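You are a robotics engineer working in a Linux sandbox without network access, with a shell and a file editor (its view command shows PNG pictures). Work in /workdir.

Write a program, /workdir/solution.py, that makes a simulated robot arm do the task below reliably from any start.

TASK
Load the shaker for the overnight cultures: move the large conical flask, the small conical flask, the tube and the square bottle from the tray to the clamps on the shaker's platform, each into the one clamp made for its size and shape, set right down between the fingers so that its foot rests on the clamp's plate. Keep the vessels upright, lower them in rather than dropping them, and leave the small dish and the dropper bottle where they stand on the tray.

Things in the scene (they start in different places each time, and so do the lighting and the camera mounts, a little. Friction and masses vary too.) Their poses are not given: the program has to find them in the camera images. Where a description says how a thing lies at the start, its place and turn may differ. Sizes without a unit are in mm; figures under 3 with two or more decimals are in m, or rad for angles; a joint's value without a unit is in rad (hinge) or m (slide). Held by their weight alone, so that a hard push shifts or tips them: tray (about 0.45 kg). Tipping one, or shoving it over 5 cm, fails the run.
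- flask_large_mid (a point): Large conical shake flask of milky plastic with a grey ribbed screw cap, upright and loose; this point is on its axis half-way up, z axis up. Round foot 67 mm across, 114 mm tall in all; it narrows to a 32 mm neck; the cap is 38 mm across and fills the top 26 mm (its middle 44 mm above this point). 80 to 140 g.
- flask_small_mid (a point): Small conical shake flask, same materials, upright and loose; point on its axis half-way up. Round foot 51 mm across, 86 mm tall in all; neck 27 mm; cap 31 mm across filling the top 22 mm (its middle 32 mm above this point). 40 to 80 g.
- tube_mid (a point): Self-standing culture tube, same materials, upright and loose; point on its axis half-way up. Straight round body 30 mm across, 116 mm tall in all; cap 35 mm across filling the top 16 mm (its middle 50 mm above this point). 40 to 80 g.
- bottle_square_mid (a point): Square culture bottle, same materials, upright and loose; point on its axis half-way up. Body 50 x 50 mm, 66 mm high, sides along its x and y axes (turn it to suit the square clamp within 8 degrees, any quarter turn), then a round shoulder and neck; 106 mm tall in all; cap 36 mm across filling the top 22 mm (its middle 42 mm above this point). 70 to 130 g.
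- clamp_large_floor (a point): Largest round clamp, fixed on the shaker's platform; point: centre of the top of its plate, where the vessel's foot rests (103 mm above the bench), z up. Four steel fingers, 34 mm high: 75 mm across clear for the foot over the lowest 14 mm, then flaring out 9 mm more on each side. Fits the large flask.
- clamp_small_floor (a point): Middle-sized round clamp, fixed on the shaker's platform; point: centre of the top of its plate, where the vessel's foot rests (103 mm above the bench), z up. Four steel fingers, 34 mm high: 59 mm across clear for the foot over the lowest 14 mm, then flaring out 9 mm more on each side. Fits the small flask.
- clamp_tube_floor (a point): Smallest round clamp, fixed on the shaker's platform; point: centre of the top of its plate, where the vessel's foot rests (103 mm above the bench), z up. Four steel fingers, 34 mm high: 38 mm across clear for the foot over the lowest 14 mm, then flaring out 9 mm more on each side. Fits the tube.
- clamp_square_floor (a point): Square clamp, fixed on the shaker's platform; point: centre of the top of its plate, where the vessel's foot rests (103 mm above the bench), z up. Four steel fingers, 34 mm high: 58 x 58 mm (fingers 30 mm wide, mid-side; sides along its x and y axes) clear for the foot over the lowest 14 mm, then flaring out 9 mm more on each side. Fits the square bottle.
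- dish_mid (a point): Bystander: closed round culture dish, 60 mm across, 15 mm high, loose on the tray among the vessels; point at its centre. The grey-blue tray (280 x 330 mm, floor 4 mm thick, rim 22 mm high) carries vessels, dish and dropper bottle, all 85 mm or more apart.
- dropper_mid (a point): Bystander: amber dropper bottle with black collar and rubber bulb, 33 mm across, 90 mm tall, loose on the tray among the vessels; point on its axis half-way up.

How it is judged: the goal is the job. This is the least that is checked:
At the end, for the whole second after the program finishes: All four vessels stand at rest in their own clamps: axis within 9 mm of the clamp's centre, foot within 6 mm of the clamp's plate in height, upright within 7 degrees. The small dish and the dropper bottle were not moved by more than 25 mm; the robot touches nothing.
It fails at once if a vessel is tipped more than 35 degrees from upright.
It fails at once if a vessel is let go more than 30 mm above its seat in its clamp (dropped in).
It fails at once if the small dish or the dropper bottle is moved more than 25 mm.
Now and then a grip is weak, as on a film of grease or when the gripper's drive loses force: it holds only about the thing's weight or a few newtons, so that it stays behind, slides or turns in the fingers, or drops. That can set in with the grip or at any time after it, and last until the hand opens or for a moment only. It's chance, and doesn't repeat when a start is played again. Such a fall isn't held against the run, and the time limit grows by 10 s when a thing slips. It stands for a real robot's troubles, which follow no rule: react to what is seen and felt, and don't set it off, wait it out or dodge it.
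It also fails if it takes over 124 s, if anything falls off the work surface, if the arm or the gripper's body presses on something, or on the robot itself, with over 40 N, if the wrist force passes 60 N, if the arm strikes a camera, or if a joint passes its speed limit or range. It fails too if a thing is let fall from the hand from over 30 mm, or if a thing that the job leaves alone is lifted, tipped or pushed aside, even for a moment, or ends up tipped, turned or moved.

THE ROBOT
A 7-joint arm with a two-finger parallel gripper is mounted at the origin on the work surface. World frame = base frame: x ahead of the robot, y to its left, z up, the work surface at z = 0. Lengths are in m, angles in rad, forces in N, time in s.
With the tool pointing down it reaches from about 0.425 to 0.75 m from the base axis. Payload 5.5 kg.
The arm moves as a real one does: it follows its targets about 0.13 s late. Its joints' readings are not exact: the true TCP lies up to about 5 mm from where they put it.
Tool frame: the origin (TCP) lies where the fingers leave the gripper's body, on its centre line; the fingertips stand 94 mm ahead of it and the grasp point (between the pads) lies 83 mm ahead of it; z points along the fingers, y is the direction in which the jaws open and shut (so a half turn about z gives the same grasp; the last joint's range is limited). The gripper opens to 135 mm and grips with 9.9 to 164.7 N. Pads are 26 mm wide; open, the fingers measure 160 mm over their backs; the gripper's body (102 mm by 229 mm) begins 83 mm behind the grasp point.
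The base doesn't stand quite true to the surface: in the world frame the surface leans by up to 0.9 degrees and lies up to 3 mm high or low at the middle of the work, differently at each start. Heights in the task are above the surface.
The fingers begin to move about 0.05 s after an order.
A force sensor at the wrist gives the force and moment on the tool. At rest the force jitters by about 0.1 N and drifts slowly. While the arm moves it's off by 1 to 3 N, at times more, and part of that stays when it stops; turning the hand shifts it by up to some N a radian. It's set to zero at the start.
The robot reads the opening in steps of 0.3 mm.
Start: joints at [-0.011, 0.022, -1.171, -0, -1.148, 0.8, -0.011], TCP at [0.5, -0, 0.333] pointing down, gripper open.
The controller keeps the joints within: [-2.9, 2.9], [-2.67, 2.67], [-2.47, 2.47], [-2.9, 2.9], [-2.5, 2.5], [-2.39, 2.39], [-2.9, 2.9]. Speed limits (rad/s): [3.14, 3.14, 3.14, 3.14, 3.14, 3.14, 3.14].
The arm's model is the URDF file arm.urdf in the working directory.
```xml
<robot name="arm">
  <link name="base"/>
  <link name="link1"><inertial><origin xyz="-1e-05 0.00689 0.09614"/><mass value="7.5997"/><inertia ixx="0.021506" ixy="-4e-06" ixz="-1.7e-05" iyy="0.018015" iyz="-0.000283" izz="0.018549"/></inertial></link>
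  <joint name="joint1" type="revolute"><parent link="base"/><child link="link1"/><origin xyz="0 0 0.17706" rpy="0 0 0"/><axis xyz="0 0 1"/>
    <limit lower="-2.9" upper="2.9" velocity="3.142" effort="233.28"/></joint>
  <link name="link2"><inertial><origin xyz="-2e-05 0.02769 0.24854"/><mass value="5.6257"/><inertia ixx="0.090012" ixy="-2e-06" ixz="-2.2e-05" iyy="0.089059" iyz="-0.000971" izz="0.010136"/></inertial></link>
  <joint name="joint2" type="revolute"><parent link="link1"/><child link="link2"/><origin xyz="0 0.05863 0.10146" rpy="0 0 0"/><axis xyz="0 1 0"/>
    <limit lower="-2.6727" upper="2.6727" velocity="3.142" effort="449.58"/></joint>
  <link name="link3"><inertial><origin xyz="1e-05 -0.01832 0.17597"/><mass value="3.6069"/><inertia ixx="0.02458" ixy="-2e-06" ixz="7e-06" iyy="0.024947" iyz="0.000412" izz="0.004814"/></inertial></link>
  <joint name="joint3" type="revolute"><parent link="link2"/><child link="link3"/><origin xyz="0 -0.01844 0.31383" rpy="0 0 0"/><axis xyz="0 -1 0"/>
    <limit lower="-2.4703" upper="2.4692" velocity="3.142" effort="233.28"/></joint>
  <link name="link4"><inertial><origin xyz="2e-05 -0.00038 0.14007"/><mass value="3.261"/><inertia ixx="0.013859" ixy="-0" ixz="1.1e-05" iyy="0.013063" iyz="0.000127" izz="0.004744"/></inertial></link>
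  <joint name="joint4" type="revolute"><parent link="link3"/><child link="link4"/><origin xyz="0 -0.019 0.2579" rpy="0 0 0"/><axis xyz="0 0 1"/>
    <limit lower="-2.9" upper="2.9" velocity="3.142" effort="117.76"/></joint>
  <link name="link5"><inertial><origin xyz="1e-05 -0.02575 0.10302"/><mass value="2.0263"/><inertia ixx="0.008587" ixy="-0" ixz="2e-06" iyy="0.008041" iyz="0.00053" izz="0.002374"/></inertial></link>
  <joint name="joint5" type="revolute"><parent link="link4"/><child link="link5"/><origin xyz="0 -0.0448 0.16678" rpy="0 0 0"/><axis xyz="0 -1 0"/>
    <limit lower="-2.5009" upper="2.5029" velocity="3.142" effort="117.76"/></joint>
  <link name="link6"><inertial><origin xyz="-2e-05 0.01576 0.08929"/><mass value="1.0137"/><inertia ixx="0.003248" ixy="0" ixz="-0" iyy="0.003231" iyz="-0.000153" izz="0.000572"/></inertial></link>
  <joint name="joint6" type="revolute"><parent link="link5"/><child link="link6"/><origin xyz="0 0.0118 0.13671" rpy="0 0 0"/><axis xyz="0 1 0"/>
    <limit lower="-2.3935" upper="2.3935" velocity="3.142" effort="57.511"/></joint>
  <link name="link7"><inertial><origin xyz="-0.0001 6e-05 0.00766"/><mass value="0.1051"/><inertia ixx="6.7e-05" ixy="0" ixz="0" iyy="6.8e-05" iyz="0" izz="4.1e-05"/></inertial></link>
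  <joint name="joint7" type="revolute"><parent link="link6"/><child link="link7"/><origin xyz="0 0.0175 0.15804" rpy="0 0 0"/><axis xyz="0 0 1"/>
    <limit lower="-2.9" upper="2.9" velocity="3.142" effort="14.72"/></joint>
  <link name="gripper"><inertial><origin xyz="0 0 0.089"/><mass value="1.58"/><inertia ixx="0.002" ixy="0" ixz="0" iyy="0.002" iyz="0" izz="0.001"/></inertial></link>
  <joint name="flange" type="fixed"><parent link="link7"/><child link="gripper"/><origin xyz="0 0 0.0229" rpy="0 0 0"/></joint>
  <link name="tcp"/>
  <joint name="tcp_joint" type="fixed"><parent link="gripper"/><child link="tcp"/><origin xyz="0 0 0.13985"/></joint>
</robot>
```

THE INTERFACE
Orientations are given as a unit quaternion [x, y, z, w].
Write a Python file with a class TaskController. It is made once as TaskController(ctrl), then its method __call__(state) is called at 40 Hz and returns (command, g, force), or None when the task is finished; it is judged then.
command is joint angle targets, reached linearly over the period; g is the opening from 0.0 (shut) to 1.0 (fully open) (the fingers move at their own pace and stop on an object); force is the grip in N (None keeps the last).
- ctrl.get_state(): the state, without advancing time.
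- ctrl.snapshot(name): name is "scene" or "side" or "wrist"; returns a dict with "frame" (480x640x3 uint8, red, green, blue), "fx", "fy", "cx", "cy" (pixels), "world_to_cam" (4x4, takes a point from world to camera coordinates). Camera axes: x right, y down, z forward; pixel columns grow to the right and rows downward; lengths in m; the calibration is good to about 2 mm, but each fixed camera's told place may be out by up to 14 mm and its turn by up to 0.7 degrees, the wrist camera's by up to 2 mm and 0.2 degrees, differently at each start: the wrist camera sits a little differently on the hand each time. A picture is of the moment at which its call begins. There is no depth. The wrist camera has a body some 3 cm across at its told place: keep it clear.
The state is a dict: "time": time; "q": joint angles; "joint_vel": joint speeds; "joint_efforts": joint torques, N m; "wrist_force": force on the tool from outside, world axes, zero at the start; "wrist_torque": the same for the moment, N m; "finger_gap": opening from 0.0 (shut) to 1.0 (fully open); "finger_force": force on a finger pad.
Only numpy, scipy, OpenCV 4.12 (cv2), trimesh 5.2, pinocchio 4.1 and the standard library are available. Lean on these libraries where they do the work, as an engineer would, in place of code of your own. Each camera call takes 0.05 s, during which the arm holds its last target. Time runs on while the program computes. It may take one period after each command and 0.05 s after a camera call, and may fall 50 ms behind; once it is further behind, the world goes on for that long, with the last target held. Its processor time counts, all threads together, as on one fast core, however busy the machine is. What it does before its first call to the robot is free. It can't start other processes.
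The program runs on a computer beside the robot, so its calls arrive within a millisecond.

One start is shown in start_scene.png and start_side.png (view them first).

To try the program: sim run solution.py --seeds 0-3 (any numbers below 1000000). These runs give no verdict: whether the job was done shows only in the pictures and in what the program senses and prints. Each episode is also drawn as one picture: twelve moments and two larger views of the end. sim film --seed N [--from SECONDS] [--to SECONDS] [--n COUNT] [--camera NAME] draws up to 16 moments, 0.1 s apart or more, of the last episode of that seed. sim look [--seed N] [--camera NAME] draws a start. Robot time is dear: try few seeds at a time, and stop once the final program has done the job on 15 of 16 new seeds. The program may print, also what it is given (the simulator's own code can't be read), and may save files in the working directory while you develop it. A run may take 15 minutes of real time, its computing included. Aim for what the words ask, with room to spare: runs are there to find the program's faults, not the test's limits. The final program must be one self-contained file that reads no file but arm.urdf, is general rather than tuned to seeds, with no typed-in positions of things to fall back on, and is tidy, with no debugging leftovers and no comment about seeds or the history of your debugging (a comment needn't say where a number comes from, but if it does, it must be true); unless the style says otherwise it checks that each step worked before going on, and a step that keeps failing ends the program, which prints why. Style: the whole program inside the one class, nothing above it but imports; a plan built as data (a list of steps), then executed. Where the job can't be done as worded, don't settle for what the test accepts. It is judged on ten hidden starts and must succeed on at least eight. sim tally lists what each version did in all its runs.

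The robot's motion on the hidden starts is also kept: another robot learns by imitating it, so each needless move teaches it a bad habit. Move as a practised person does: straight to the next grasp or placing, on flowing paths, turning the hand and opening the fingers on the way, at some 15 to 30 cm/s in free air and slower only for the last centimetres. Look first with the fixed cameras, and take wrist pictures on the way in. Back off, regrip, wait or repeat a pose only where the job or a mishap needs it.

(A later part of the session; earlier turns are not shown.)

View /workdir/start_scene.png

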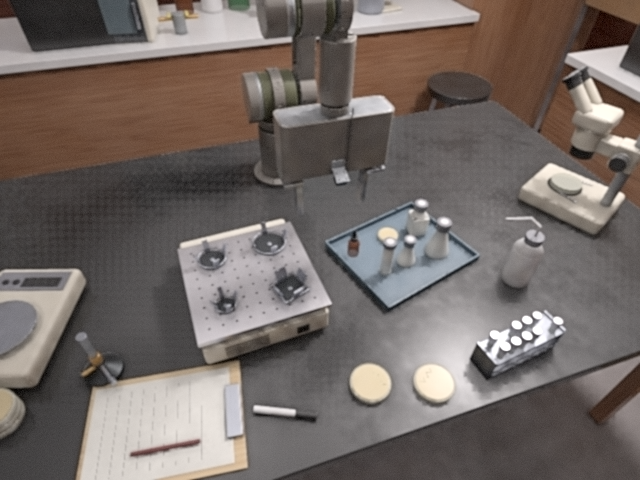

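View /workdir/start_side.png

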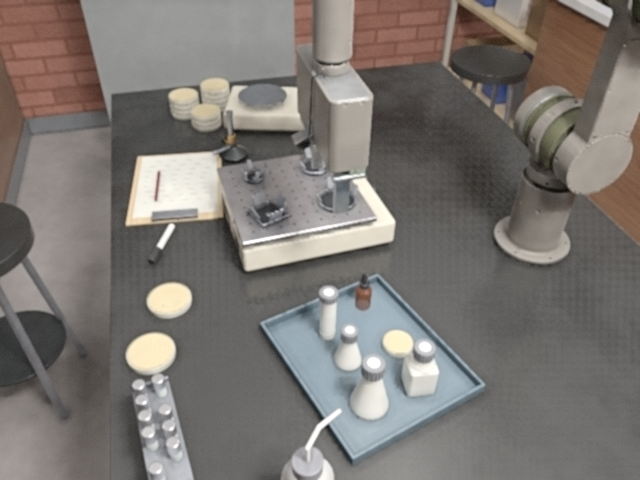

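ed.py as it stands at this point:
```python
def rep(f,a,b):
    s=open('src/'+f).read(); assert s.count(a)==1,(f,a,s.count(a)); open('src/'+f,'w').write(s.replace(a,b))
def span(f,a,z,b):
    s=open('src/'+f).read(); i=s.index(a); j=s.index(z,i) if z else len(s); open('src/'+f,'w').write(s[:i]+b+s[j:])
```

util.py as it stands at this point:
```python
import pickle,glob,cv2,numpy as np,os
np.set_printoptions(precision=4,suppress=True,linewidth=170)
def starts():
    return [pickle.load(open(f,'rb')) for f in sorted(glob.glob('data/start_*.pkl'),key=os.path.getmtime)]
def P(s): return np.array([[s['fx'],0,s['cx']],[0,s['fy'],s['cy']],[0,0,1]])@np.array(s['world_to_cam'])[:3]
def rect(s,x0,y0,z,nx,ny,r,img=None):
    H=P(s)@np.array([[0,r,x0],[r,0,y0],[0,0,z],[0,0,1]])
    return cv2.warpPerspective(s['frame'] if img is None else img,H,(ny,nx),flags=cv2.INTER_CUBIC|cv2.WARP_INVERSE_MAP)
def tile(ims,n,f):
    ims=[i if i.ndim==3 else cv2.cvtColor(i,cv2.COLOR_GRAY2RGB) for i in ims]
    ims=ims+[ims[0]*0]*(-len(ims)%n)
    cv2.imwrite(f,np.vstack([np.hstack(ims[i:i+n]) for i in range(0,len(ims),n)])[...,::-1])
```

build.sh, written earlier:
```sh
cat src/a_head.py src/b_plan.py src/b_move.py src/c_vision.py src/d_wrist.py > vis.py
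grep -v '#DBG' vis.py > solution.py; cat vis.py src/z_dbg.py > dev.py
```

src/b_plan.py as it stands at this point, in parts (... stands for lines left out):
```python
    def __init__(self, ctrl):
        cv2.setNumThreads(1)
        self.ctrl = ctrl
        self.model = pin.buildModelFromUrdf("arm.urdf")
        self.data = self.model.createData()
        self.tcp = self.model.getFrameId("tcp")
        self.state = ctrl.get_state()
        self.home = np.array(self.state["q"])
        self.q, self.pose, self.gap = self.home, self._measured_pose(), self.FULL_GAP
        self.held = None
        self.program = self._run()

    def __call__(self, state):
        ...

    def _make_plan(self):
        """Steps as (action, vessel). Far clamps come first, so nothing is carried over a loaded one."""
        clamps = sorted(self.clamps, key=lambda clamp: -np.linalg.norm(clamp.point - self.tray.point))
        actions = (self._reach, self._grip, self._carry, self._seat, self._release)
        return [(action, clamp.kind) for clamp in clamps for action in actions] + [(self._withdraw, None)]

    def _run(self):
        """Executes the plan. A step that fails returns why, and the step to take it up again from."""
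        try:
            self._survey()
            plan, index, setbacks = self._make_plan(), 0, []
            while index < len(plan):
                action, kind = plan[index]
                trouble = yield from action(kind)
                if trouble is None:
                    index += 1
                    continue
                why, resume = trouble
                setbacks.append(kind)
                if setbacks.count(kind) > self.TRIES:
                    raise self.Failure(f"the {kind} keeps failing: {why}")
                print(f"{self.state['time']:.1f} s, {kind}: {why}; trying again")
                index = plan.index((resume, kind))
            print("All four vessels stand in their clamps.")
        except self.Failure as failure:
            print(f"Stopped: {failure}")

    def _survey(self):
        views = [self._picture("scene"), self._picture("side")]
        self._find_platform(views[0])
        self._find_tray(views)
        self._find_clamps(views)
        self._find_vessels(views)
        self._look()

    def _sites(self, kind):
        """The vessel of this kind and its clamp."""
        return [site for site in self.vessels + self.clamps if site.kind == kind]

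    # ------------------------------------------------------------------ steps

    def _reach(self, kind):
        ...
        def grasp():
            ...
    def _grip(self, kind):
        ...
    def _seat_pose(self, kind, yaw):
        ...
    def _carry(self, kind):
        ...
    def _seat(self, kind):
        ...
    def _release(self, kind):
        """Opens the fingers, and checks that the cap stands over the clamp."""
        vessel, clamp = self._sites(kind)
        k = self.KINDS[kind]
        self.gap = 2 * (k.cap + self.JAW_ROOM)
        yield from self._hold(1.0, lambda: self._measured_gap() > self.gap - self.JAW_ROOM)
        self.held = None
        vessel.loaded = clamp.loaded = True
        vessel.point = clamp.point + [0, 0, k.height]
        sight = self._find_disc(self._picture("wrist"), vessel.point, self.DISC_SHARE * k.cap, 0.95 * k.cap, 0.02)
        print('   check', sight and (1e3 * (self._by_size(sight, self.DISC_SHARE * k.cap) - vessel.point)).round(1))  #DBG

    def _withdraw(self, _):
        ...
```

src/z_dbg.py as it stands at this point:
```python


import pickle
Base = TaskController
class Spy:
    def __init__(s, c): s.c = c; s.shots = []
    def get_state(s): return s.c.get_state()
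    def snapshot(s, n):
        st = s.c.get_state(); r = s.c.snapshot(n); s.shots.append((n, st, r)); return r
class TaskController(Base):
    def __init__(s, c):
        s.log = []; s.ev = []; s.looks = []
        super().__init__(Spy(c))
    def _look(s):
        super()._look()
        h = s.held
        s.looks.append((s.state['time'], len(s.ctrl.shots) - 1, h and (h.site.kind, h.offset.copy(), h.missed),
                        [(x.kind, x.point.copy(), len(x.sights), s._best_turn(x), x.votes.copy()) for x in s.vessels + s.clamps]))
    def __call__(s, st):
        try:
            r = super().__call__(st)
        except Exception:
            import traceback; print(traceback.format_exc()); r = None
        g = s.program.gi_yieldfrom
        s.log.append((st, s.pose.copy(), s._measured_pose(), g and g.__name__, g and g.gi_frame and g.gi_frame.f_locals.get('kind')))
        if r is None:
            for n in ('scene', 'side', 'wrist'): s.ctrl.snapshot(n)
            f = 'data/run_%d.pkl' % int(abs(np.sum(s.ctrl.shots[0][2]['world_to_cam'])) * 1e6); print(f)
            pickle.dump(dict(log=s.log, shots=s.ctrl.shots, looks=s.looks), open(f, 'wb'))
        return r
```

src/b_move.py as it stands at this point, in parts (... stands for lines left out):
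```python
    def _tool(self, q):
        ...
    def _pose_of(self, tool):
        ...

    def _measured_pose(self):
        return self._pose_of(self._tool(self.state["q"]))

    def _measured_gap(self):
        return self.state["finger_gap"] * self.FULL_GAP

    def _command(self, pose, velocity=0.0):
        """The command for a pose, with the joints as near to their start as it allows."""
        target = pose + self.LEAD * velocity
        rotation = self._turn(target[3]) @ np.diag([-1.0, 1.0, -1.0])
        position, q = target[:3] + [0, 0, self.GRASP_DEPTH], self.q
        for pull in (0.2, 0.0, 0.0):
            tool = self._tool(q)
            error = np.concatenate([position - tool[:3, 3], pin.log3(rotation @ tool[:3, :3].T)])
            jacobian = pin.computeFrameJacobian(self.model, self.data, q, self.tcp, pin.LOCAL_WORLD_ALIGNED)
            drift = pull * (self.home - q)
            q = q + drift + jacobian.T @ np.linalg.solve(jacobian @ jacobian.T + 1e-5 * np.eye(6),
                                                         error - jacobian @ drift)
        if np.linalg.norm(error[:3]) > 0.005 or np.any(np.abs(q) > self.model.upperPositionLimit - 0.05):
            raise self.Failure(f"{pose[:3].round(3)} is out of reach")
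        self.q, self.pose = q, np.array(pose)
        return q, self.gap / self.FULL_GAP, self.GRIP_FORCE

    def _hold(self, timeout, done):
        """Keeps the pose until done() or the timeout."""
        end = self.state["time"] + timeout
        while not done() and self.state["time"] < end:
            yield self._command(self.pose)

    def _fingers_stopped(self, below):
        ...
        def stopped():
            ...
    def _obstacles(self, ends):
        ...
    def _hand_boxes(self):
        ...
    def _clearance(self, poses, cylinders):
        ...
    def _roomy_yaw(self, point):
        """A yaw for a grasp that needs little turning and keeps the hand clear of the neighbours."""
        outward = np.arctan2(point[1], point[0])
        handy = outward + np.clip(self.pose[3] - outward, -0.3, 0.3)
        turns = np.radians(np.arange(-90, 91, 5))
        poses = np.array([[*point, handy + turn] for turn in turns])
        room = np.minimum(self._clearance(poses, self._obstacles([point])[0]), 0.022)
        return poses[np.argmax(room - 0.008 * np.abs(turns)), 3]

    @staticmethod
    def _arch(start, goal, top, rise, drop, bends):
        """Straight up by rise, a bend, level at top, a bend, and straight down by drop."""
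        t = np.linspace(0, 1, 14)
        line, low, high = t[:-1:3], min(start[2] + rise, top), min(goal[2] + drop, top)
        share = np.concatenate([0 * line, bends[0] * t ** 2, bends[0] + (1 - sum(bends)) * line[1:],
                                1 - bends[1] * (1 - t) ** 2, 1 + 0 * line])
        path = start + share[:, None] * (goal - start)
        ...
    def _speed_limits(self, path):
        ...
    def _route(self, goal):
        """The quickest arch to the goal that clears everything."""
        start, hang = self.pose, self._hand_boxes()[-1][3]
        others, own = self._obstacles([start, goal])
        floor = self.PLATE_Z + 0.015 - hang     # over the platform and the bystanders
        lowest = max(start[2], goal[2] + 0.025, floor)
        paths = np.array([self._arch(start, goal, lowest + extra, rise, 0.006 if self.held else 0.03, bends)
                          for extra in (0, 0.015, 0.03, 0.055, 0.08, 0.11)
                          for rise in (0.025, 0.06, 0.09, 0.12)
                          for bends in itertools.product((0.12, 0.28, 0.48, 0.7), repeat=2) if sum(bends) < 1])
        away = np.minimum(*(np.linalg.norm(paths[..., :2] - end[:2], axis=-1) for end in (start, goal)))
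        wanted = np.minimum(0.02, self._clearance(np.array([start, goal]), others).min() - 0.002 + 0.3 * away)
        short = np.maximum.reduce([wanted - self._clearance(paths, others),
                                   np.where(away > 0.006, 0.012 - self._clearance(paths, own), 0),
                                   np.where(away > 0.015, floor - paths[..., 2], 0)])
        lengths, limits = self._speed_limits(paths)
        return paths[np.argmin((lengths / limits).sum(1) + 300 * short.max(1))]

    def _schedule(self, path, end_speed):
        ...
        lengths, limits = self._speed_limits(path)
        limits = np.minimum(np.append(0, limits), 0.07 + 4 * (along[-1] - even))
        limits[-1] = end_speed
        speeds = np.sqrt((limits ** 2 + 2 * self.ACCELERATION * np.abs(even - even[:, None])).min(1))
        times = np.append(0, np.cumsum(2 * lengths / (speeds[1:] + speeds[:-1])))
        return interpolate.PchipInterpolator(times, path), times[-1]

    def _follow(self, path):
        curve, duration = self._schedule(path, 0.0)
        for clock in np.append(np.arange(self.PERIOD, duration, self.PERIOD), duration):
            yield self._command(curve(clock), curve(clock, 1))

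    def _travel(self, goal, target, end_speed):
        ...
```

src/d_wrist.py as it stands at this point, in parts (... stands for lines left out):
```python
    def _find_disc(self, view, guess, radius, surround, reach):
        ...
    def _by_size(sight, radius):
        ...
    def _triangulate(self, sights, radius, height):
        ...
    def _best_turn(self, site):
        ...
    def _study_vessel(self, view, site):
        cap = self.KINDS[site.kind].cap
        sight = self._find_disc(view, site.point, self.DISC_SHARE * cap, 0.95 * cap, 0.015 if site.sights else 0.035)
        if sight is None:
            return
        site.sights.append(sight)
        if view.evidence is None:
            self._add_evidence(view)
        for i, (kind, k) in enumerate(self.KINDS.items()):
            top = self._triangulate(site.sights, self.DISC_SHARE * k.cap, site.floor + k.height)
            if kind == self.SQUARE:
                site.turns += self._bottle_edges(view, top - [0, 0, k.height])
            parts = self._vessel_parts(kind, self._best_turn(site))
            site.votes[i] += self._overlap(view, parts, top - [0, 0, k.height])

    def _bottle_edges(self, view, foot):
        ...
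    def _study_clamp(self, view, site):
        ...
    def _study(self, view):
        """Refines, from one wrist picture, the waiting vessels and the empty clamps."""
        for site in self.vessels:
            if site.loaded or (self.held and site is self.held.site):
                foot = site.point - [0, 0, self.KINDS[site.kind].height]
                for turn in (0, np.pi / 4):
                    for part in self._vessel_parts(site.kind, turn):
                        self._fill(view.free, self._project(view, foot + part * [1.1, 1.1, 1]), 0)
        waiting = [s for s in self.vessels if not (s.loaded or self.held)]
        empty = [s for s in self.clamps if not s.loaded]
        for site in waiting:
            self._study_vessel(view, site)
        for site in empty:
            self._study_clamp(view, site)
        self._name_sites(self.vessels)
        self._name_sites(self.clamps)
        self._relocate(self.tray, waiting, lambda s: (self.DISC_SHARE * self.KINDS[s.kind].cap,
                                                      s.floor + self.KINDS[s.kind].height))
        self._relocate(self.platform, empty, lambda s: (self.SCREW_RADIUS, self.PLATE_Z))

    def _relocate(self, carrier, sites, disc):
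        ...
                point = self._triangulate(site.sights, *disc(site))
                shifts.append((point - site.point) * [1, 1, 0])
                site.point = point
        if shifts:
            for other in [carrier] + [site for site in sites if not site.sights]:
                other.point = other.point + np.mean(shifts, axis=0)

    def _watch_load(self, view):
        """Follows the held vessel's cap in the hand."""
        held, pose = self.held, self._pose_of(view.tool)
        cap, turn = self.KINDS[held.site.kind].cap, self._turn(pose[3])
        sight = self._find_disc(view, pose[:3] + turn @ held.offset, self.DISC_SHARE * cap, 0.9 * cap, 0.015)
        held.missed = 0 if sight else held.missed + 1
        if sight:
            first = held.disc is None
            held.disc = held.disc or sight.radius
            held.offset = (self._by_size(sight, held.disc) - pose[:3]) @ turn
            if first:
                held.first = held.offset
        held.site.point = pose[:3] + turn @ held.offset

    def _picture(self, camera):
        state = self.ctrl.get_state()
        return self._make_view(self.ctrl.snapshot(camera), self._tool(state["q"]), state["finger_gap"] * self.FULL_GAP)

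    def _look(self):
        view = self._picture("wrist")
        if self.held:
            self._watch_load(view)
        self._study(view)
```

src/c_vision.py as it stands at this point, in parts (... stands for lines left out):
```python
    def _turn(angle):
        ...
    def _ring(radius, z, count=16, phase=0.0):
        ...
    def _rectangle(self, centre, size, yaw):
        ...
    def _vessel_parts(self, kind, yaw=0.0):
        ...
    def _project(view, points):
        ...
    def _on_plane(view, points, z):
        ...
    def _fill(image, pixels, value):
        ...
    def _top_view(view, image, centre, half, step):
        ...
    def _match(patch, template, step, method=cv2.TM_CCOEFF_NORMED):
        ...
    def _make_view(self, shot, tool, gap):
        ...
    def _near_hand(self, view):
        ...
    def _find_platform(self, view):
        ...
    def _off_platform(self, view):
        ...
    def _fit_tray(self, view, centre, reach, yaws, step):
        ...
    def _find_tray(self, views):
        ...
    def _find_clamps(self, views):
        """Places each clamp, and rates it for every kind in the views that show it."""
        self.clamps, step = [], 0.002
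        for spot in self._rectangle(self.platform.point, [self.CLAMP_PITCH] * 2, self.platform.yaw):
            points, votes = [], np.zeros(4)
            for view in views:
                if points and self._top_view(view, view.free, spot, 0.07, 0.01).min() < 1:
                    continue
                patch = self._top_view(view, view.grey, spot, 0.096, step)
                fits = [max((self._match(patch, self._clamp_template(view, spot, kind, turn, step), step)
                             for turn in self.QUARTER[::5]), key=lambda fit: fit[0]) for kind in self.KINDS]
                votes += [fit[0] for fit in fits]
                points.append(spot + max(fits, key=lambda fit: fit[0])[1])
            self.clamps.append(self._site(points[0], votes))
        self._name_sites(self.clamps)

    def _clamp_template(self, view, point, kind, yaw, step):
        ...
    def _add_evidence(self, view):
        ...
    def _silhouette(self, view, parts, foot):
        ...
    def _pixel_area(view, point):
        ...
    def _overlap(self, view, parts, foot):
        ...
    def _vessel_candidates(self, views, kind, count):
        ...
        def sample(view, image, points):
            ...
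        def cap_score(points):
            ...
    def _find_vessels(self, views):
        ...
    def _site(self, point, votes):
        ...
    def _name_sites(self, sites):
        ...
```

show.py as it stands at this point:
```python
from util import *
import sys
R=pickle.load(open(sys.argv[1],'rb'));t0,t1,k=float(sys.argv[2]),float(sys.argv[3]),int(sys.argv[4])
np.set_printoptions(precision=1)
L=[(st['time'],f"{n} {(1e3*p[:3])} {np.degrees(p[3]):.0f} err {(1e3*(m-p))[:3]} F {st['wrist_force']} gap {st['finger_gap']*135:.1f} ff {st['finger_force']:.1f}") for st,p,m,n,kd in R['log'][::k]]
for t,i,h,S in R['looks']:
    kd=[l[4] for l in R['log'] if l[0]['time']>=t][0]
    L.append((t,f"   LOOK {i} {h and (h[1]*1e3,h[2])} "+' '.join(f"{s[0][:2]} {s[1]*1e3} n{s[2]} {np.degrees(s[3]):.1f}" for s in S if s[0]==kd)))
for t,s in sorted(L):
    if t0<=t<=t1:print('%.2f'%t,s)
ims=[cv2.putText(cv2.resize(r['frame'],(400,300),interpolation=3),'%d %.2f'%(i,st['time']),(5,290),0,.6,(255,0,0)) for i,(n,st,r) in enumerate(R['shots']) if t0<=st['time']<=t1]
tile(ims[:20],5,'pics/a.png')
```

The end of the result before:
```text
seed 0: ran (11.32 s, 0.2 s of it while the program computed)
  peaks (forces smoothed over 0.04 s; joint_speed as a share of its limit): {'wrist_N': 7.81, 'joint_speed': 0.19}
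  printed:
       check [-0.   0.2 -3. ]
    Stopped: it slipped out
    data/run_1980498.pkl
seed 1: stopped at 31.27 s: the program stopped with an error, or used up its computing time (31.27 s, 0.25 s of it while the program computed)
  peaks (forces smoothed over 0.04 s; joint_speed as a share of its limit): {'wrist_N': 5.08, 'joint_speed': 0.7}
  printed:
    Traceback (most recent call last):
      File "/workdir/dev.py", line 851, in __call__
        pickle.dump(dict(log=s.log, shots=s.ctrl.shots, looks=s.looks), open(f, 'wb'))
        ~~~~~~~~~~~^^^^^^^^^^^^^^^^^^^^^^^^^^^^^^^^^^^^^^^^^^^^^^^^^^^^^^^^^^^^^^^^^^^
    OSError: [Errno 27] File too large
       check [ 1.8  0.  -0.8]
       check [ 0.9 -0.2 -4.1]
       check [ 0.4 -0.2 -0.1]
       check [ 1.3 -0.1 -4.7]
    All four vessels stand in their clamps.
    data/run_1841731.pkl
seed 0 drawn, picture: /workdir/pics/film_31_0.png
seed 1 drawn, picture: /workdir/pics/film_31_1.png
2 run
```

```bash
cd /workdir; ls -la data/run*; python3 show.py data/run_1980498.pkl 7.6 12 2
```

View /workdir/pics/a.png

View /workdir/pics/film_31_1.png

```text
-rw-r--r-- 1 agent agent 67108864 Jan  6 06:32 data/run_1841731.pkl
-rw-r--r-- 1 agent agent 26033972 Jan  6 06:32 data/run_1980498.pkl
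7.60 _reach [543.3 -37.7 228. ] -2 err [  4.2 -16.    3. ] F [ 0.1  0.2 -0.3] gap 62.1 ff 0.0
7.65 _reach [539.5 -24.8 227.5] -1 err [  4.1 -15.8   3.1] F [-0.6 -0.3 -0. ] gap 62.1 ff 0.0
7.70    LOOK 18 None la [461.8 237.8 120.9] n4 44.9 la [ 453.5 -270.4  103.3] n6 86.1
7.70 _reach [531.9   1.1 226.2] -0 err [  8.  -28.7   3.9] F [-0.2  0.4 -0.5] gap 62.1 ff 0.0
7.80 _reach [528.   14.  225.4] 0 err [  4.1 -15.4   3.5] F [ 0.3 -0.6  0.5] gap 62.1 ff 0.0
7.85 _reach [524.2  26.9 224.4] 1 err [  4.3 -16.1   3.6] F [ 0.6 -0.3  0.4] gap 62.1 ff 0.0
7.90 _reach [520.4  39.8 223.4] 2 err [  4.4 -15.9   3.7] F [0.  0.8 0.7] gap 62.1 ff 0.0
7.95 _reach [516.6  52.7 222.2] 2 err [  4.4 -15.8   3.9] F [-0.3  0.4  0.5] gap 62.1 ff 0.0
8.00    LOOK 19 None la [461.7 237.6 121.1] n5 8.1 la [ 453.5 -270.4  103.3] n6 86.1
8.00 _reach [508.9  78.4 219.3] 3 err [  8.2 -28.5   5.6] F [-0.7 -0.1  0.1] gap 62.1 ff 0.0
8.10 _reach [505.1  91.2 217.6] 4 err [  4.4 -15.2   4.4] F [ 0.2 -1.1  0.6] gap 62.1 ff 0.0
8.15 _reach [501.3 104.  215.7] 4 err [  4.6 -15.8   4.7] F [-0.7 -0.9  0.1] gap 62.1 ff 0.0
8.20 _reach [497.5 116.7 213.5] 5 err [  4.7 -15.7   5. ] F [-0.7  0.4  0.4] gap 62.1 ff 0.0
8.25 _reach [493.8 129.4 211. ] 5 err [  4.7 -15.5   5.4] F [ 0.1 -0.4  0.2] gap 62.1 ff 0.0
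8.30    LOOK 20 None la [461.9 237.7 121.2] n6 44.4 la [ 453.5 -270.4  103.3] n6 86.1
8.30 _reach [486.3 154.6 205. ] 6 err [  8.4 -27.9   9. ] F [ 0.4 -0.2  0.3] gap 62.1 ff 0.0
8.40 _reach [482.7 167.1 201.3] 7 err [  4.1 -15.    6.6] F [ 0.4 -1.3  0.9] gap 62.1 ff 0.0
8.45 _reach [479.1 179.4 197.1] 8 err [  3.6 -15.7   7.5] F [-0.8 -0.4  0.6] gap 62.1 ff 0.0
8.50 _reach [475.5 191.4 192.1] 8 err [  2.6 -15.6   8.8] F [-0.   0.4  0.2] gap 62.1 ff 0.0
8.55 _reach [472.1 203.1 186.3] 9 err [  1.8 -15.4  10.8] F [-0.6 -0.3 -0.2] gap 62.1 ff 0.0
8.60    LOOK 21 None la [462.2 238.1 121. ] n7 7.0 la [ 453.5 -270.4  103.3] n6 86.1
8.60 _reach [466.1 223.4 171.2] 9 err [  4.4 -23.8  21.7] F [-0.8 -0.4  0.9] gap 62.1 ff 0.0
8.70 _reach [464.3 230.1 163.1] 10 err [ 0.8 -8.5 16.2] F [-0.3  0.9  0.6] gap 62.1 ff 0.0
8.75 _reach [463.  234.7 155. ] 10 err [ 0.  -5.9 16.5] F [-0.4  1.6  1.5] gap 62.1 ff 0.0
8.80 _reach [462.4 237.  146.8] 10 err [-0.3 -2.9 15.6] F [-0.4  1.8 -0.2] gap 62.1 ff 0.0
8.85 _reach [462.1 238.1 137.1] 10 err [-0.4 -1.  15.8] F [-0.8  1.6 -0.4] gap 62.1 ff 0.0
8.90    LOOK 22 None la [462.5 238.5 120.9] n8 5.5 la [ 453.5 -270.4  103.3] n6 86.1
8.90 _reach [462.2 238.1 121.7] 10 err [-0.7 -0.  21.4] F [-0.5  0.7  0. ] gap 62.1 ff 0.0
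9.00 _reach [462.3 238.2 116. ] 10 err [-1.1 -0.3  9. ] F [-0.6 -0.2 -0.6] gap 62.1 ff 0.0
9.05 _reach [462.3 238.3 111.7] 10 err [-1.1 -0.4  7.1] F [-0.8 -0.4 -0.3] gap 62.1 ff 0.0
9.10 _reach [462.4 238.4 109. ] 10 err [-0.8 -0.3  4.4] F [-0.4  0.  -1.3] gap 62.1 ff 0.0
9.15 _reach [462.4 238.5 107.9] 10 err [-0.6 -0.2  2. ] F [ 0.   0.1 -0.8] gap 62.1 ff 0.0
9.20 _grip [462.4 238.5 107.9] 10 err [-0.5 -0.2  0.1] F [-0.2 -0.1 -1.2] gap 62.1 ff 0.0
9.25 _grip [462.4 238.5 107.9] 10 err [-0.4 -0.1 -0.2] F [0.1 0.3 0.4] gap 60.5 ff 0.0
9.30 _grip [462.4 238.5 107.9] 10 err [-0.4 -0.1 -0.2] F [-0.2 -0.   0.2] gap 53.8 ff 0.0
9.35 _grip [462.4 238.5 107.9] 10 err [-0.4 -0.1 -0.3] F [-0.1  0.   0.1] gap 44.9 ff 0.0
9.40 _grip [462.4 238.5 107.9] 10 err [-0.4 -0.1 -0.4] F [-0.2 -0.6 -0.9] gap 37.6 ff 20.0
9.45 _grip [462.4 238.5 107.9] 10 err [-0.3 -0.1 -0.4] F [-0.2  0.3  2.4] gap 37.6 ff 20.0
9.55 _carry [462.4 238.5 109.2] 10 err [-0.3 -0.  -1.7] F [-0.8  0.6  5. ] gap 37.6 ff 19.9
9.60 _carry [462.4 238.5 112. ] 10 err [-0.3 -0.  -4.6] F [-0.4 -0.1 -0.8] gap 37.6 ff 11.1
9.65 _carry [462.4 238.5 116.9] 10 err [ 0.3  0.3 -8.8] F [-1.  -1.1 -1.9] gap 37.9 ff 5.4
9.70 _carry [462.4 238.5 123.9] 10 err [  1.8   1.  -12.4] F [ 0.   0.1 -2.6] gap 37.9 ff 4.9
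9.75 _carry [462.4 238.5 138.2] 10 err [  2.3   1.2 -20.4] F [ 0.4 -0.1 -1.9] gap 37.9 ff 4.9
9.78    LOOK 24 (array([ 1.1, -0.4, 13.4]), 1) la [465.6 239.3 135.1] n8 5.5 la [ 453.5 -270.4  103.3] n6 86.1
9.85 _carry [462.4 238.5 156.8] 10 err [  1.5   0.8 -19.6] F [-0.5  0.1  2.5] gap 26.8 ff 0.0
```

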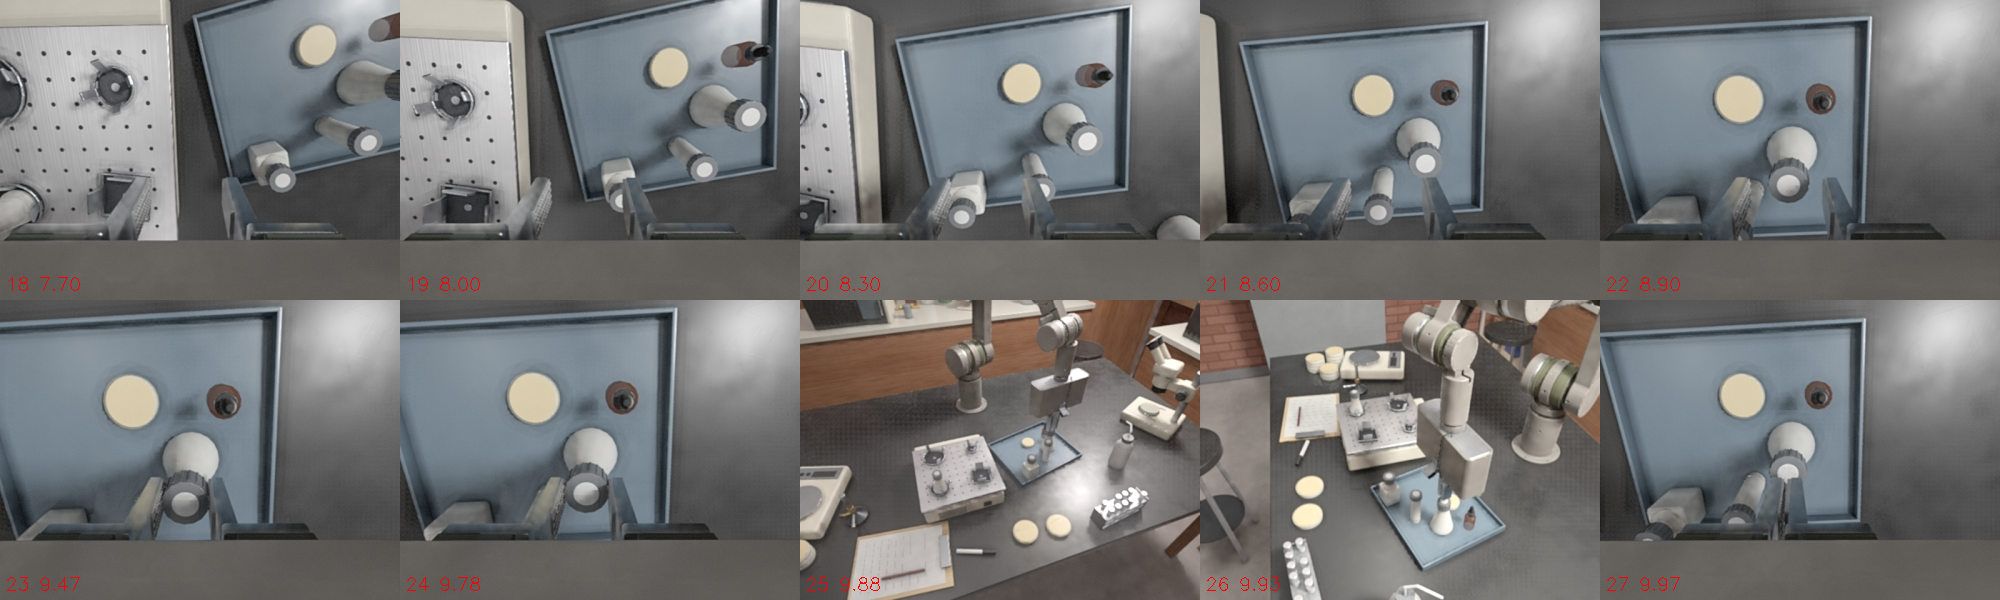

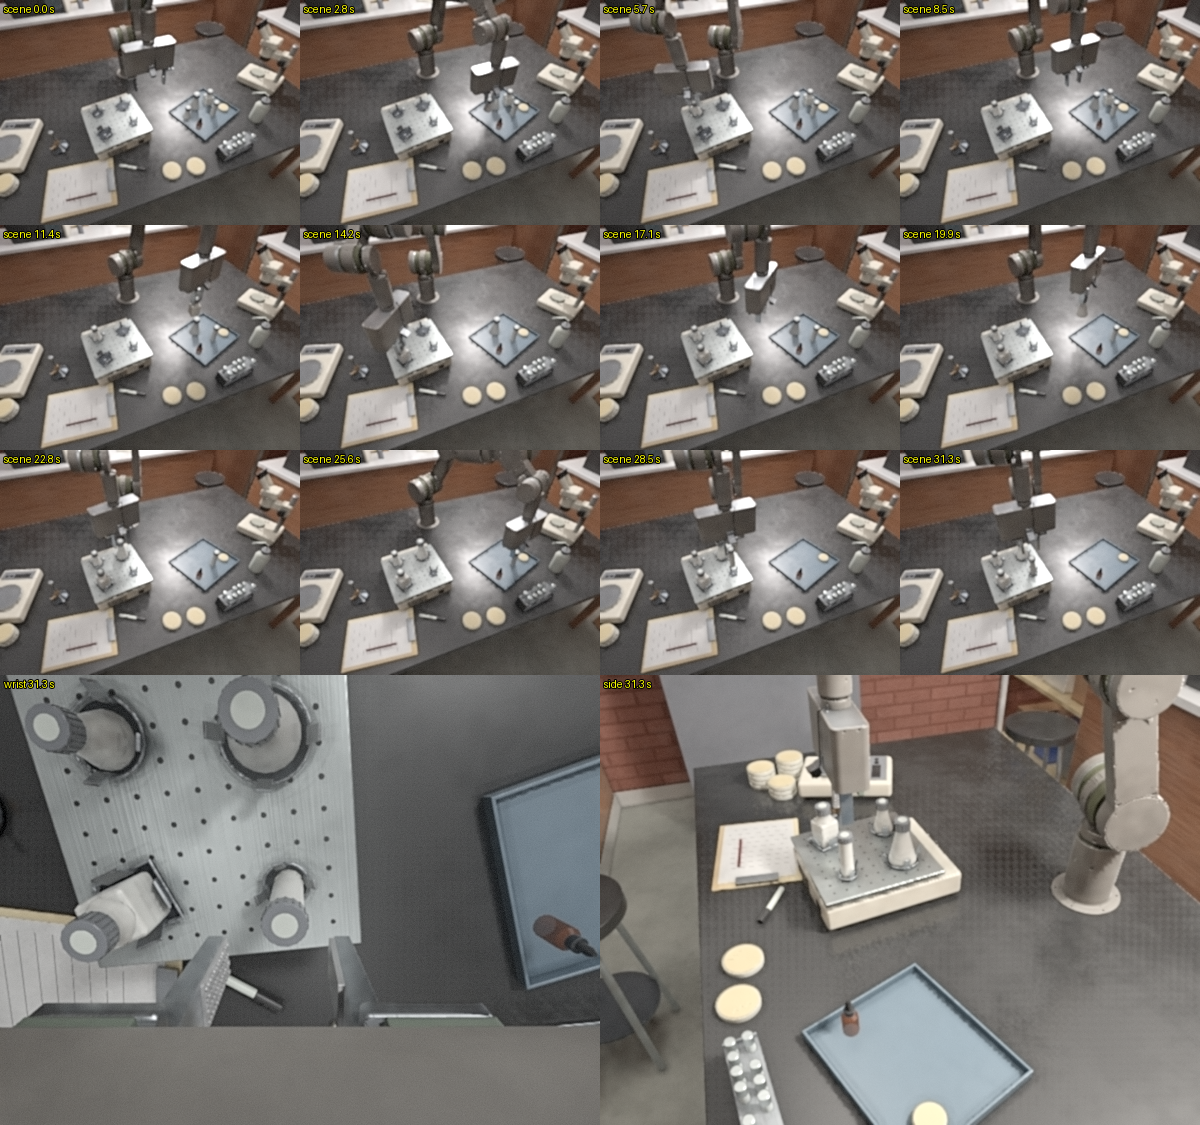

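```bash
cd /workdir; rm data/run_1841731.pkl; cp data/run_1980498.pkl data/slip0.pkl; python3 - <<'E'
from ed import *
span('b_plan.py',"        self.held = None\n        self.program","    def __call__",'''        self.velocity, self.force = np.zeros(4), self.GRIP_FORCE
        self.held = None
        self.program = self._run()

''')
span('b_plan.py',"    def _run","    def _survey",'''    def _run(self):
        """Executes the plan. A step that fails returns why, and the actions that make up for it."""
        try:
            self._survey()
            plan, setbacks = self._make_plan(), []
            while plan:
                action, kind = plan.pop(0)
                if kind and self._vessel(kind).loaded:
                    continue
                trouble = yield from action(kind)
                if trouble:
                    why, remedies = trouble
                    setbacks.append(kind)
                    if setbacks.count(kind) > self.TRIES:
                        raise self.Failure(f"the {kind} keeps failing: {why}")
                    print(f"{self.state['time']:.1f} s, {kind}: {why}; trying again")
                    plan[:0] = [(remedy, kind) for remedy in remedies]
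            print("All four vessels stand in their clamps.")
        except self.Failure as failure:
            print(f"Stopped: {failure}")

''')
span('b_plan.py',"    def _sites","",'''    def _vessel(self, kind):
        return next(site for site in self.vessels if site.kind == kind)

    def _clamp(self, kind):
        return next(site for site in self.clamps if site.kind == kind)

    # ------------------------------------------------------------------ steps

    def _reach(self, kind):
        """Brings the open fingers down around the cap."""
        def grasp():
            return self._vessel(kind).point - [0, 0, self.GRIP_DEPTH]

        self.gap = self._opening(kind)
        yaw = self._roomy_yaw(grasp())
        why = yield from self._travel(lambda: np.append(grasp(), yaw), seen=lambda: self._vessel(kind).sights)
        if why:
            return why, [self._reach] if why == self.MOVED else [self._search, self._reach]

    def _grip(self, kind):
        """Closes on the cap, checks its width and notes how the vessel sits in the hand."""
        vessel, k = self._vessel(kind), self.KINDS[kind]
        self.gap, self.force = 0.0, self.GRIP_FORCE
        yield from self._hold(1.0, self._fingers_stopped(2 * k.cap + self.JAW_ROOM))
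        if abs(self._measured_gap() - 2 * k.cap) > 0.003:
            return "the fingers did not close on its cap", [self._search, self._reach, self._grip]
        self._settle_kind(vessel)
        pose = self._measured_pose()
        self.held = SimpleNamespace(site=vessel, offset=(vessel.point - pose[:3]) @ self._turn(pose[3]) * [1, 0, 1],
                                    turn=self._best_turn(vessel) - pose[3], origin=pose, sighted=False, jammed=False)
        self._watch_load(self._picture("wrist"))

    def _carry(self, kind):
        """Lifts the vessel and brings it over its clamp.

        A grip that weakens near the pick-up is taken afresh; later on the clamp is the nearest safe seat.
        """
        def weak_at_pick_up():
            return self._grip_weak() and np.linalg.norm((self.pose - self.held.origin)[:2]) < 0.02

        x, y, _ = self._clamp(kind).point
        yaw = self._seat_pose(kind, (self.pose[3] + np.arctan2(y, x)) / 2)[3]
        why = yield from self._travel(lambda: self._seat_pose(kind, yaw) + [0, 0, self.ENTRY_HEIGHT, 0],
                                      self.ENTRY_SPEED, lambda: self._clamp(kind).sights, weak_at_pick_up)
        if why:
            regrip = [self._search, self._reach, self._grip]
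            remedies = {self.WEAK: [self._put_back, *regrip], self.LOST: regrip, self.UNSEEN: [self._peek]}
            return why, remedies.get(why, []) + [self._carry]

    def _seat(self, kind):
        """Lowers the vessel into its clamp, and checks that it is the plate that bears it."""
        height = yield from self._lower(self._seat_pose(kind, self.pose[3])[2])
        regrip, again = [self._search, self._reach, self._grip], [self._carry, self._seat]
        if self._load_lost():
            return self.LOST, regrip + again
        if abs(height) > self.SEAT_TOLERANCE:
            self._watch_load(self._picture("wrist"))    # it may have slid down in the fingers
            height = self.pose[2] - self._seat_pose(kind, self.pose[3])[2]
        if abs(height) > self.SEAT_TOLERANCE:
            yield from self._rise(max(self.ENTRY_HEIGHT + 0.01 - height, 0.01))
            remedies = [self._put_back, *regrip] if self.held.jammed else [self._peek]
            self.held.jammed = True
            return f"it stopped {1000 * height:.0f} mm from the plate", remedies + again

    def _release(self, kind):
        """Opens the fingers, and checks that the cap stands over the clamp."""
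        yield from self._let_go(kind)
        if not self._confirm_loaded(kind, self._picture("wrist")):
            return "it is not seen standing in its clamp", [self._search, self._reach, self._grip,
                                                            self._carry, self._seat, self._release]

    def _withdraw(self, _):
        """Lifts the hand clear of the last vessel."""
        yield from self._rise(0.06)

    # ------------------------------------------------------------------ remedies

    def _put_back(self, _):
        """Stands the held vessel where it was picked up."""
        origin = self.held.origin
        if np.linalg.norm((self.pose - origin)[:3]) > 0.045:
            yield from self._travel(lambda: origin + [0, 0, 0.035, 0], 0.03)
        yield from self._lower(origin[2], 0.03)

    def _search(self, kind):
        """Opens the hand and finds the vessel again: from here if it can, or else from higher up."""
        yield from self._let_go(kind)
        vessel = self._vessel(kind)
        last = vessel.point.copy()
        for aside in (None, (0.03, 0.0), (0.0, 0.07), (0.0, -0.07)):
            if aside is not None:
                vantage = np.array([*(last[:2] + aside), 0.29, np.arctan2(last[1], last[0])])
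                yield from self._travel(lambda: vantage)
            for _ in range(4):
                before, view = vessel.point, self._picture("wrist")
                if self._spot_vessel(view, vessel, last) and np.linalg.norm(vessel.point - before) < 0.002:
                    self._confirm_loaded(kind, view)
                    return
                yield from self._hold(0.15)
        raise self.Failure(f"the {kind} is nowhere to be seen standing upright")

    def _peek(self, kind):
        """Moves the held vessel aside so that the wrist camera sees its clamp afresh."""
        clamp = self._clamp(kind)
        clamp.sights.clear()
        aside = np.sign(self.platform.point[1] - clamp.point[1]) * 0.075
        vantage = self._seat_pose(kind, self.pose[3]) + [0.02, aside, 0.135, 0]
        yield from self._travel(lambda: vantage)
        self._look()

    # ------------------------------------------------------------------ handling

    def _opening(self, kind):
        return 2 * (self.KINDS[kind].cap + self.JAW_ROOM)

    def _grip_weak(self):
        return self.state["finger_force"] < 0.6 * self.GRIP_FORCE or self.held.offset[2] < self.GRIP_DEPTH - 0.006

    def _load_lost(self):
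        return self._measured_gap() < 1.4 * self.KINDS[self.held.site.kind].cap

    def _seat_pose(self, kind, yaw):
        """The pose that stands the held vessel on its clamp's plate, turned about as yaw."""
        clamp = self._clamp(kind)
        if kind == self.SQUARE:
            yaw += (self._best_turn(clamp) - self.held.turn - yaw + np.pi / 4) % (np.pi / 2) - np.pi / 4
        return np.append(clamp.point + [0, 0, self.KINDS[kind].height] - self._turn(yaw) @ self.held.offset, yaw)

    def _lower(self, level, speed=ENTRY_SPEED):
        """Lowers the vessel, giving way sideways, until it is borne. Returns the height left over level."""
        unloaded = np.array(self.state["wrist_force"])
        self.force = self.GRIP_FORCE
        while True:
            force = self.state["wrist_force"] - unloaded
            height = self._measured_pose()[2] - level
            if force[2] > (3.0 if height < self.SEAT_TOLERANCE else 8.0) or height < -0.009 or self._load_lost():
                break
            push = np.linalg.norm(force[:2])
            if max(push, force[2]) < 1.5:
                unloaded += 0.15 * force
            give = force[:2] * min(0.004 * (push - 1.5), 0.015) / push if push > 1.5 else np.zeros(2)
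            speed = np.clip(6 * (height - 0.003), 0.008, 0.008 if force[2] > 3.5 else speed)
            velocity = np.array([*give, -speed, 0])
            yield self._command(self.pose + velocity * self.PERIOD, velocity * [0, 0, 1, 0])
        self.pose[2] = self._measured_pose()[2] + 0.0005
        yield self._command(self.pose)
        print('   lower', round(height * 1e3, 1), force.round(1))  #DBG
        return height

    def _let_go(self, kind):
        if self.held:
            self.held.site.point = self.pose[:3] + self._turn(self.pose[3]) @ self.held.offset
        self.held, self.gap = None, self._opening(kind)
        yield from self._hold(1.0, lambda: self._measured_gap() > self.gap - self.JAW_ROOM)

    def _confirm_loaded(self, kind, view):
        """Marks the vessel as loaded if its cap is seen where a seated one's must be."""
        vessel, clamp, k = self._vessel(kind), self._clamp(kind), self.KINDS[kind]
        top = clamp.point + [0, 0, k.height]
        sight = self._find_cap(view, top, kind, 0.015)
        print('   check', kind, sight and ((1e3 * (sight.centre - top)).round(1), (1e3 * (self._by_size(sight, self.DISC_SHARE * k.cap) - top)).round(1)))  #DBG
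        if sight is None or np.linalg.norm(sight.centre - top) > 0.008:
            return False
        if abs(self._by_size(sight, self.DISC_SHARE * k.cap)[2] - top[2]) > 0.012:
            return False
        vessel.point, vessel.loaded, clamp.loaded = sight.centre, True, True
        self._settle_kind(clamp)
        return True
''')
rep('a_head.py',"    TRIES = 4\n",'''    SEAT_TOLERANCE = 0.006
    TRIES = 5

    LOST = "it slipped out of the fingers"
    WEAK = "the grip is weak"
    BUMPED = "the hand met something"
    UNSEEN = "the wrist camera has not seen the target"
    MOVED = "the target is not where it first seemed to be"
''')
rep('b_move.py',"velocity=0.0)","velocity=np.zeros(4))")
rep('b_move.py',"self.q, self.pose = q, np.array(pose)","self.q, self.pose, self.velocity = q, np.array(pose), velocity")
rep('b_move.py',"self.FULL_GAP, self.GRIP_FORCE","self.FULL_GAP, self.force")
rep('b_move.py',"timeout, done):","timeout, done=lambda: False):")
rep('b_move.py',"        handy = outward + np.clip(self.pose[3] - outward, -0.3, 0.3)\n","""        leeway = 0.3 if np.linalg.norm(self.pose[:2] - point[:2]) > 0.03 else 1.5
        handy = outward + np.clip(self.pose[3] - outward, -leeway, leeway)
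""")
rep('b_move.py',"        others, own = self","""        if np.linalg.norm((goal - start)[:2]) < 0.008:
            return np.linspace(start, goal, 30)
        others, own = self""")
span('b_move.py',"    def _follow","",'''    def _rise(self, height):
        curve, duration = self._schedule(np.linspace(self.pose, self.pose + [0, 0, height, 0], 30), 0.0)
        for clock in np.append(np.arange(self.PERIOD, duration, self.PERIOD), duration):
            yield self._command(curve(clock), curve(clock, 1))

    def _brake(self):
        velocity = self.velocity
        periods = int(np.linalg.norm(velocity[:3]) / (2 * self.ACCELERATION * self.PERIOD)) + 2
        for share in np.linspace(1, 0, periods)[1:]:
            yield self._command(self.pose + share * velocity * self.PERIOD, share * velocity)

    def _travel(self, goal, end_speed=0.0, seen=lambda: True, weak=lambda: False):
        """Moves to goal(), which wrist pictures refine on the way.

        It only comes close once the target is seen(). Returns why it broke off, or None on arrival.
        """
        aim = goal()
        curve, duration = self._schedule(self._route(aim), end_speed)
        clock, next_look = 0.0, 0.2
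        wanted, eased, shift = np.zeros((3, 4))
        while clock < duration or np.any(np.abs(wanted - shift) > [0.001, 0.001, 0.005, 0.02]):
            if clock > 0.2 and np.linalg.norm(self.state["wrist_force"]) > 12:
                self.pose = self._measured_pose() - 0.02 * self.velocity
                yield from self._rise(0.03)
                return self.BUMPED
            troubles = {self.LOST: self.held and self._load_lost(),
                        self.WEAK: weak(),
                        self.MOVED: np.linalg.norm(wanted[:2]) > 0.05,
                        self.UNSEEN: not seen() and np.linalg.norm((curve(clock) - aim)[:3]) < (
                            0.015 if self.held else 0.06)}
            if self.held and self._grip_weak():
                self.force = 2 * self.GRIP_FORCE
            for why in filter(troubles.get, troubles):
                yield from self._brake()
                return why
            looking = next_look <= clock < duration - 0.25
            clock = min(clock + self.PERIOD, duration)
            # A correction is spread over the time that is left.
            share = np.clip(3 * self.PERIOD / max(duration - clock - 0.2, 0.1), 0.05, 0.3)
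            limit = self.PERIOD * np.array([0.1, 0.1, 0.1, 0.9])
            eased = eased + np.clip(share * (wanted - eased), -limit, limit)
            shift = shift + 0.35 * (eased - shift)
            # The target stands still during a picture, so it is sent ahead by half that time.
            at = min(clock + looking * self.SHOT_TIME / 2, duration)
            yield self._command(curve(at) + shift, curve(at, 1))
            if looking:
                self._look()
                clock += self.SHOT_TIME
                next_look, wanted = clock + 0.2, goal() - aim
        self.pose[[0, 1, 3]] = (aim + wanted)[[0, 1, 3]]
        return None
''')
span('d_wrist.py',"    def _watch_load","    def _picture",'''    def _watch_load(self, view):
        """Follows the held cap: the first sight tells where it sits, later ones how far it has slid down."""
        held, pose = self.held, self._pose_of(view.tool)
        turn = self._turn(pose[3])
        sight = self._find_cap(view, pose[:3] + turn @ held.offset, held.site.kind, 0.015)
        if sight:
            axes = view.tool[:3, :3] * [-1, 1, -1]
            eye, centre = (np.array([sight.eye, sight.centre]) - pose[:3]) @ axes
            share = (held.offset[0] - eye[0]) / (centre[0] - eye[0]) if held.sighted else 1.0
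            held.offset, held.sighted = eye + share * (centre - eye), True
        held.site.point = pose[:3] + turn @ held.offset

    def _floor_under(self, point):
        """Height of the platform, tray or bench under a point."""
        for carrier, size, height in ((self.platform, self.PLATFORM_SIZE, self.PLATE_Z),
                                      (self.tray, self.TRAY_SIZE, self.TRAY_FLOOR)):
            if np.all(2 * np.abs((point - carrier.point) @ self._turn(carrier.yaw))[:2] < size):
                return height
        return 0.0

    def _spot_vessel(self, view, vessel, near):
        """Looks for a vessel standing near a point, and places it anew if it is there."""
        k = self.KINDS[vessel.kind]
        others = np.array([site.point for site in self.vessels if site is not vessel])
        for spot in near + np.vstack([np.zeros(3), self._ring(0.06, 0, 6)]):
            guess = np.append(spot[:2], self._floor_under(spot) + k.height)
            sight = self._find_cap(view, guess, vessel.kind, 0.035)
            if sight is None:
                continue
            top = self._by_size(sight, self.DISC_SHARE * k.cap)
            floor = self._floor_under(top)
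            taken = np.linalg.norm(self._on_plane(view, others, top[2]) - top, axis=1).min() < 0.025
            if abs(top[2] - floor - k.height) < 0.02 and not taken:
                vessel.point, vessel.floor, vessel.sights = top, floor, [sight]
                vessel.turns *= 0.05
                self._study_vessel(view, vessel)
                vessel.point = self._triangulate(vessel.sights, self.DISC_SHARE * k.cap, floor + k.height)
                return True
        return False

''')
rep('d_wrist.py',"""        cap = self.KINDS[site.kind].cap
        sight = self._find_disc(view, site.point, self.DISC_SHARE * cap, 0.95 * cap, 0.015""","""        sight = self._find_cap(view, site.point, site.kind, 0.015""")
rep('d_wrist.py',"    @staticmethod\n    def _by_size",'''    def _find_cap(self, view, guess, kind, reach):
        cap = self.KINDS[kind].cap
        return self._find_disc(view, guess, self.DISC_SHARE * cap, 0.9 * cap, reach)

    @staticmethod
    def _by_size''')
open('src/c_vision.py','a').write('''
    def _settle_kind(self, site):
        """Keeps the site's kind, whatever later votes say."""
        site.votes[list(self.KINDS).index(site.kind)] += 1000
''')
span('c_vision.py',"            points, votes = []","        self._name_sites(self.clamps)",'''            site = self._site(spot, np.zeros(4))
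            for view in views:
                if view is not views[0] and self._top_view(view, view.free, spot, 0.07, 0.01).min() < 1:
                    continue
                patch = self._top_view(view, view.grey, spot, 0.096, step)
                scores, offsets = zip(*(self._match(patch, self._clamp_template(view, spot, kind, turn, step), step)
                                        for kind in self.KINDS for turn in self.QUARTER[::5]))
                if view is views[0]:
                    site.point = spot + offsets[np.argmax(scores)]
                scores = dict(zip(self.KINDS, np.reshape(scores, (4, -1))))
                site.votes += [max(row) for row in scores.values()]
                site.turns += 0.02 * np.interp(self.QUARTER, self.QUARTER[::5], scores[self.SQUARE], period=np.pi / 2)
            self.clamps.append(site)
''')
rep('z_dbg.py',"            pickle.dump(","            for n, _, x in s.ctrl.shots: x['frame'] = cv2.imencode('.jpg', x['frame'], [1, 97, cv2.IMWRITE_JPEG_SAMPLING_FACTOR, cv2.IMWRITE_JPEG_SAMPLING_FACTOR_444])[1]\n            pickle.dump(")
rep('z_dbg.py',"r = s.c.snapshot(n); s.shots.append((n, st, r))","r = s.c.snapshot(n); s.shots.append((n, st, dict(r)))")
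E
cat >> util.py <<'E'
def load(f):
    R=pickle.load(open(f,'rb'))
    for n,_,x in R['shots']:
        if x['frame'].ndim<3:x['frame']=cv2.imdecode(x['frame'],1)
    return R
def ctl():
    from vis import TaskController as T
    import pinocchio as pin
    c=T.__new__(T);c.model=pin.buildModelFromUrdf('arm.urdf');c.data=c.model.createData();c.tcp=c.model.getFrameId('tcp');c.held=None;return c
def view(c,R,i):
    n,st,s=R['shots'][i];return c._make_view(s,c._tool(st['q']),st['finger_gap']*.135)
E
sed -i "s/R=pickle.load(open(sys.argv\[1\],'rb'))/R=load(sys.argv[1])/" show.py
sh build.sh; python3 -c "
from util import *
R=load('data/slip0.pkl');c=ctl();ims=[]
for i in (23,24):
  v=view(c,R,i);g=c._pose_of(v.tool)[:3]+[0,0,.013];print(c._find_cap(v,g,'large flask',.015));ims.append(c._top_view(v,(R['shots'][i][2]['frame']*(.7+.3*v.free[...,None])).astype(np.uint8),g,.03,.00015))
tile(ims,2,'pics/a.png')
print([l[2] and l[2][2] for l in R['looks']])"
```

View /workdir/pics/a.png

```text
namespace(eye=array([0.3676, 0.2318, 0.2895]), centre=array([0.4635, 0.2382, 0.1205]), radius=np.float64(0.010736246411392678))
None
[None, None, None, None, 0, 0, 0, 0, 0, 0, None, None, None, None, None, None, None, None, None, 1]
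```

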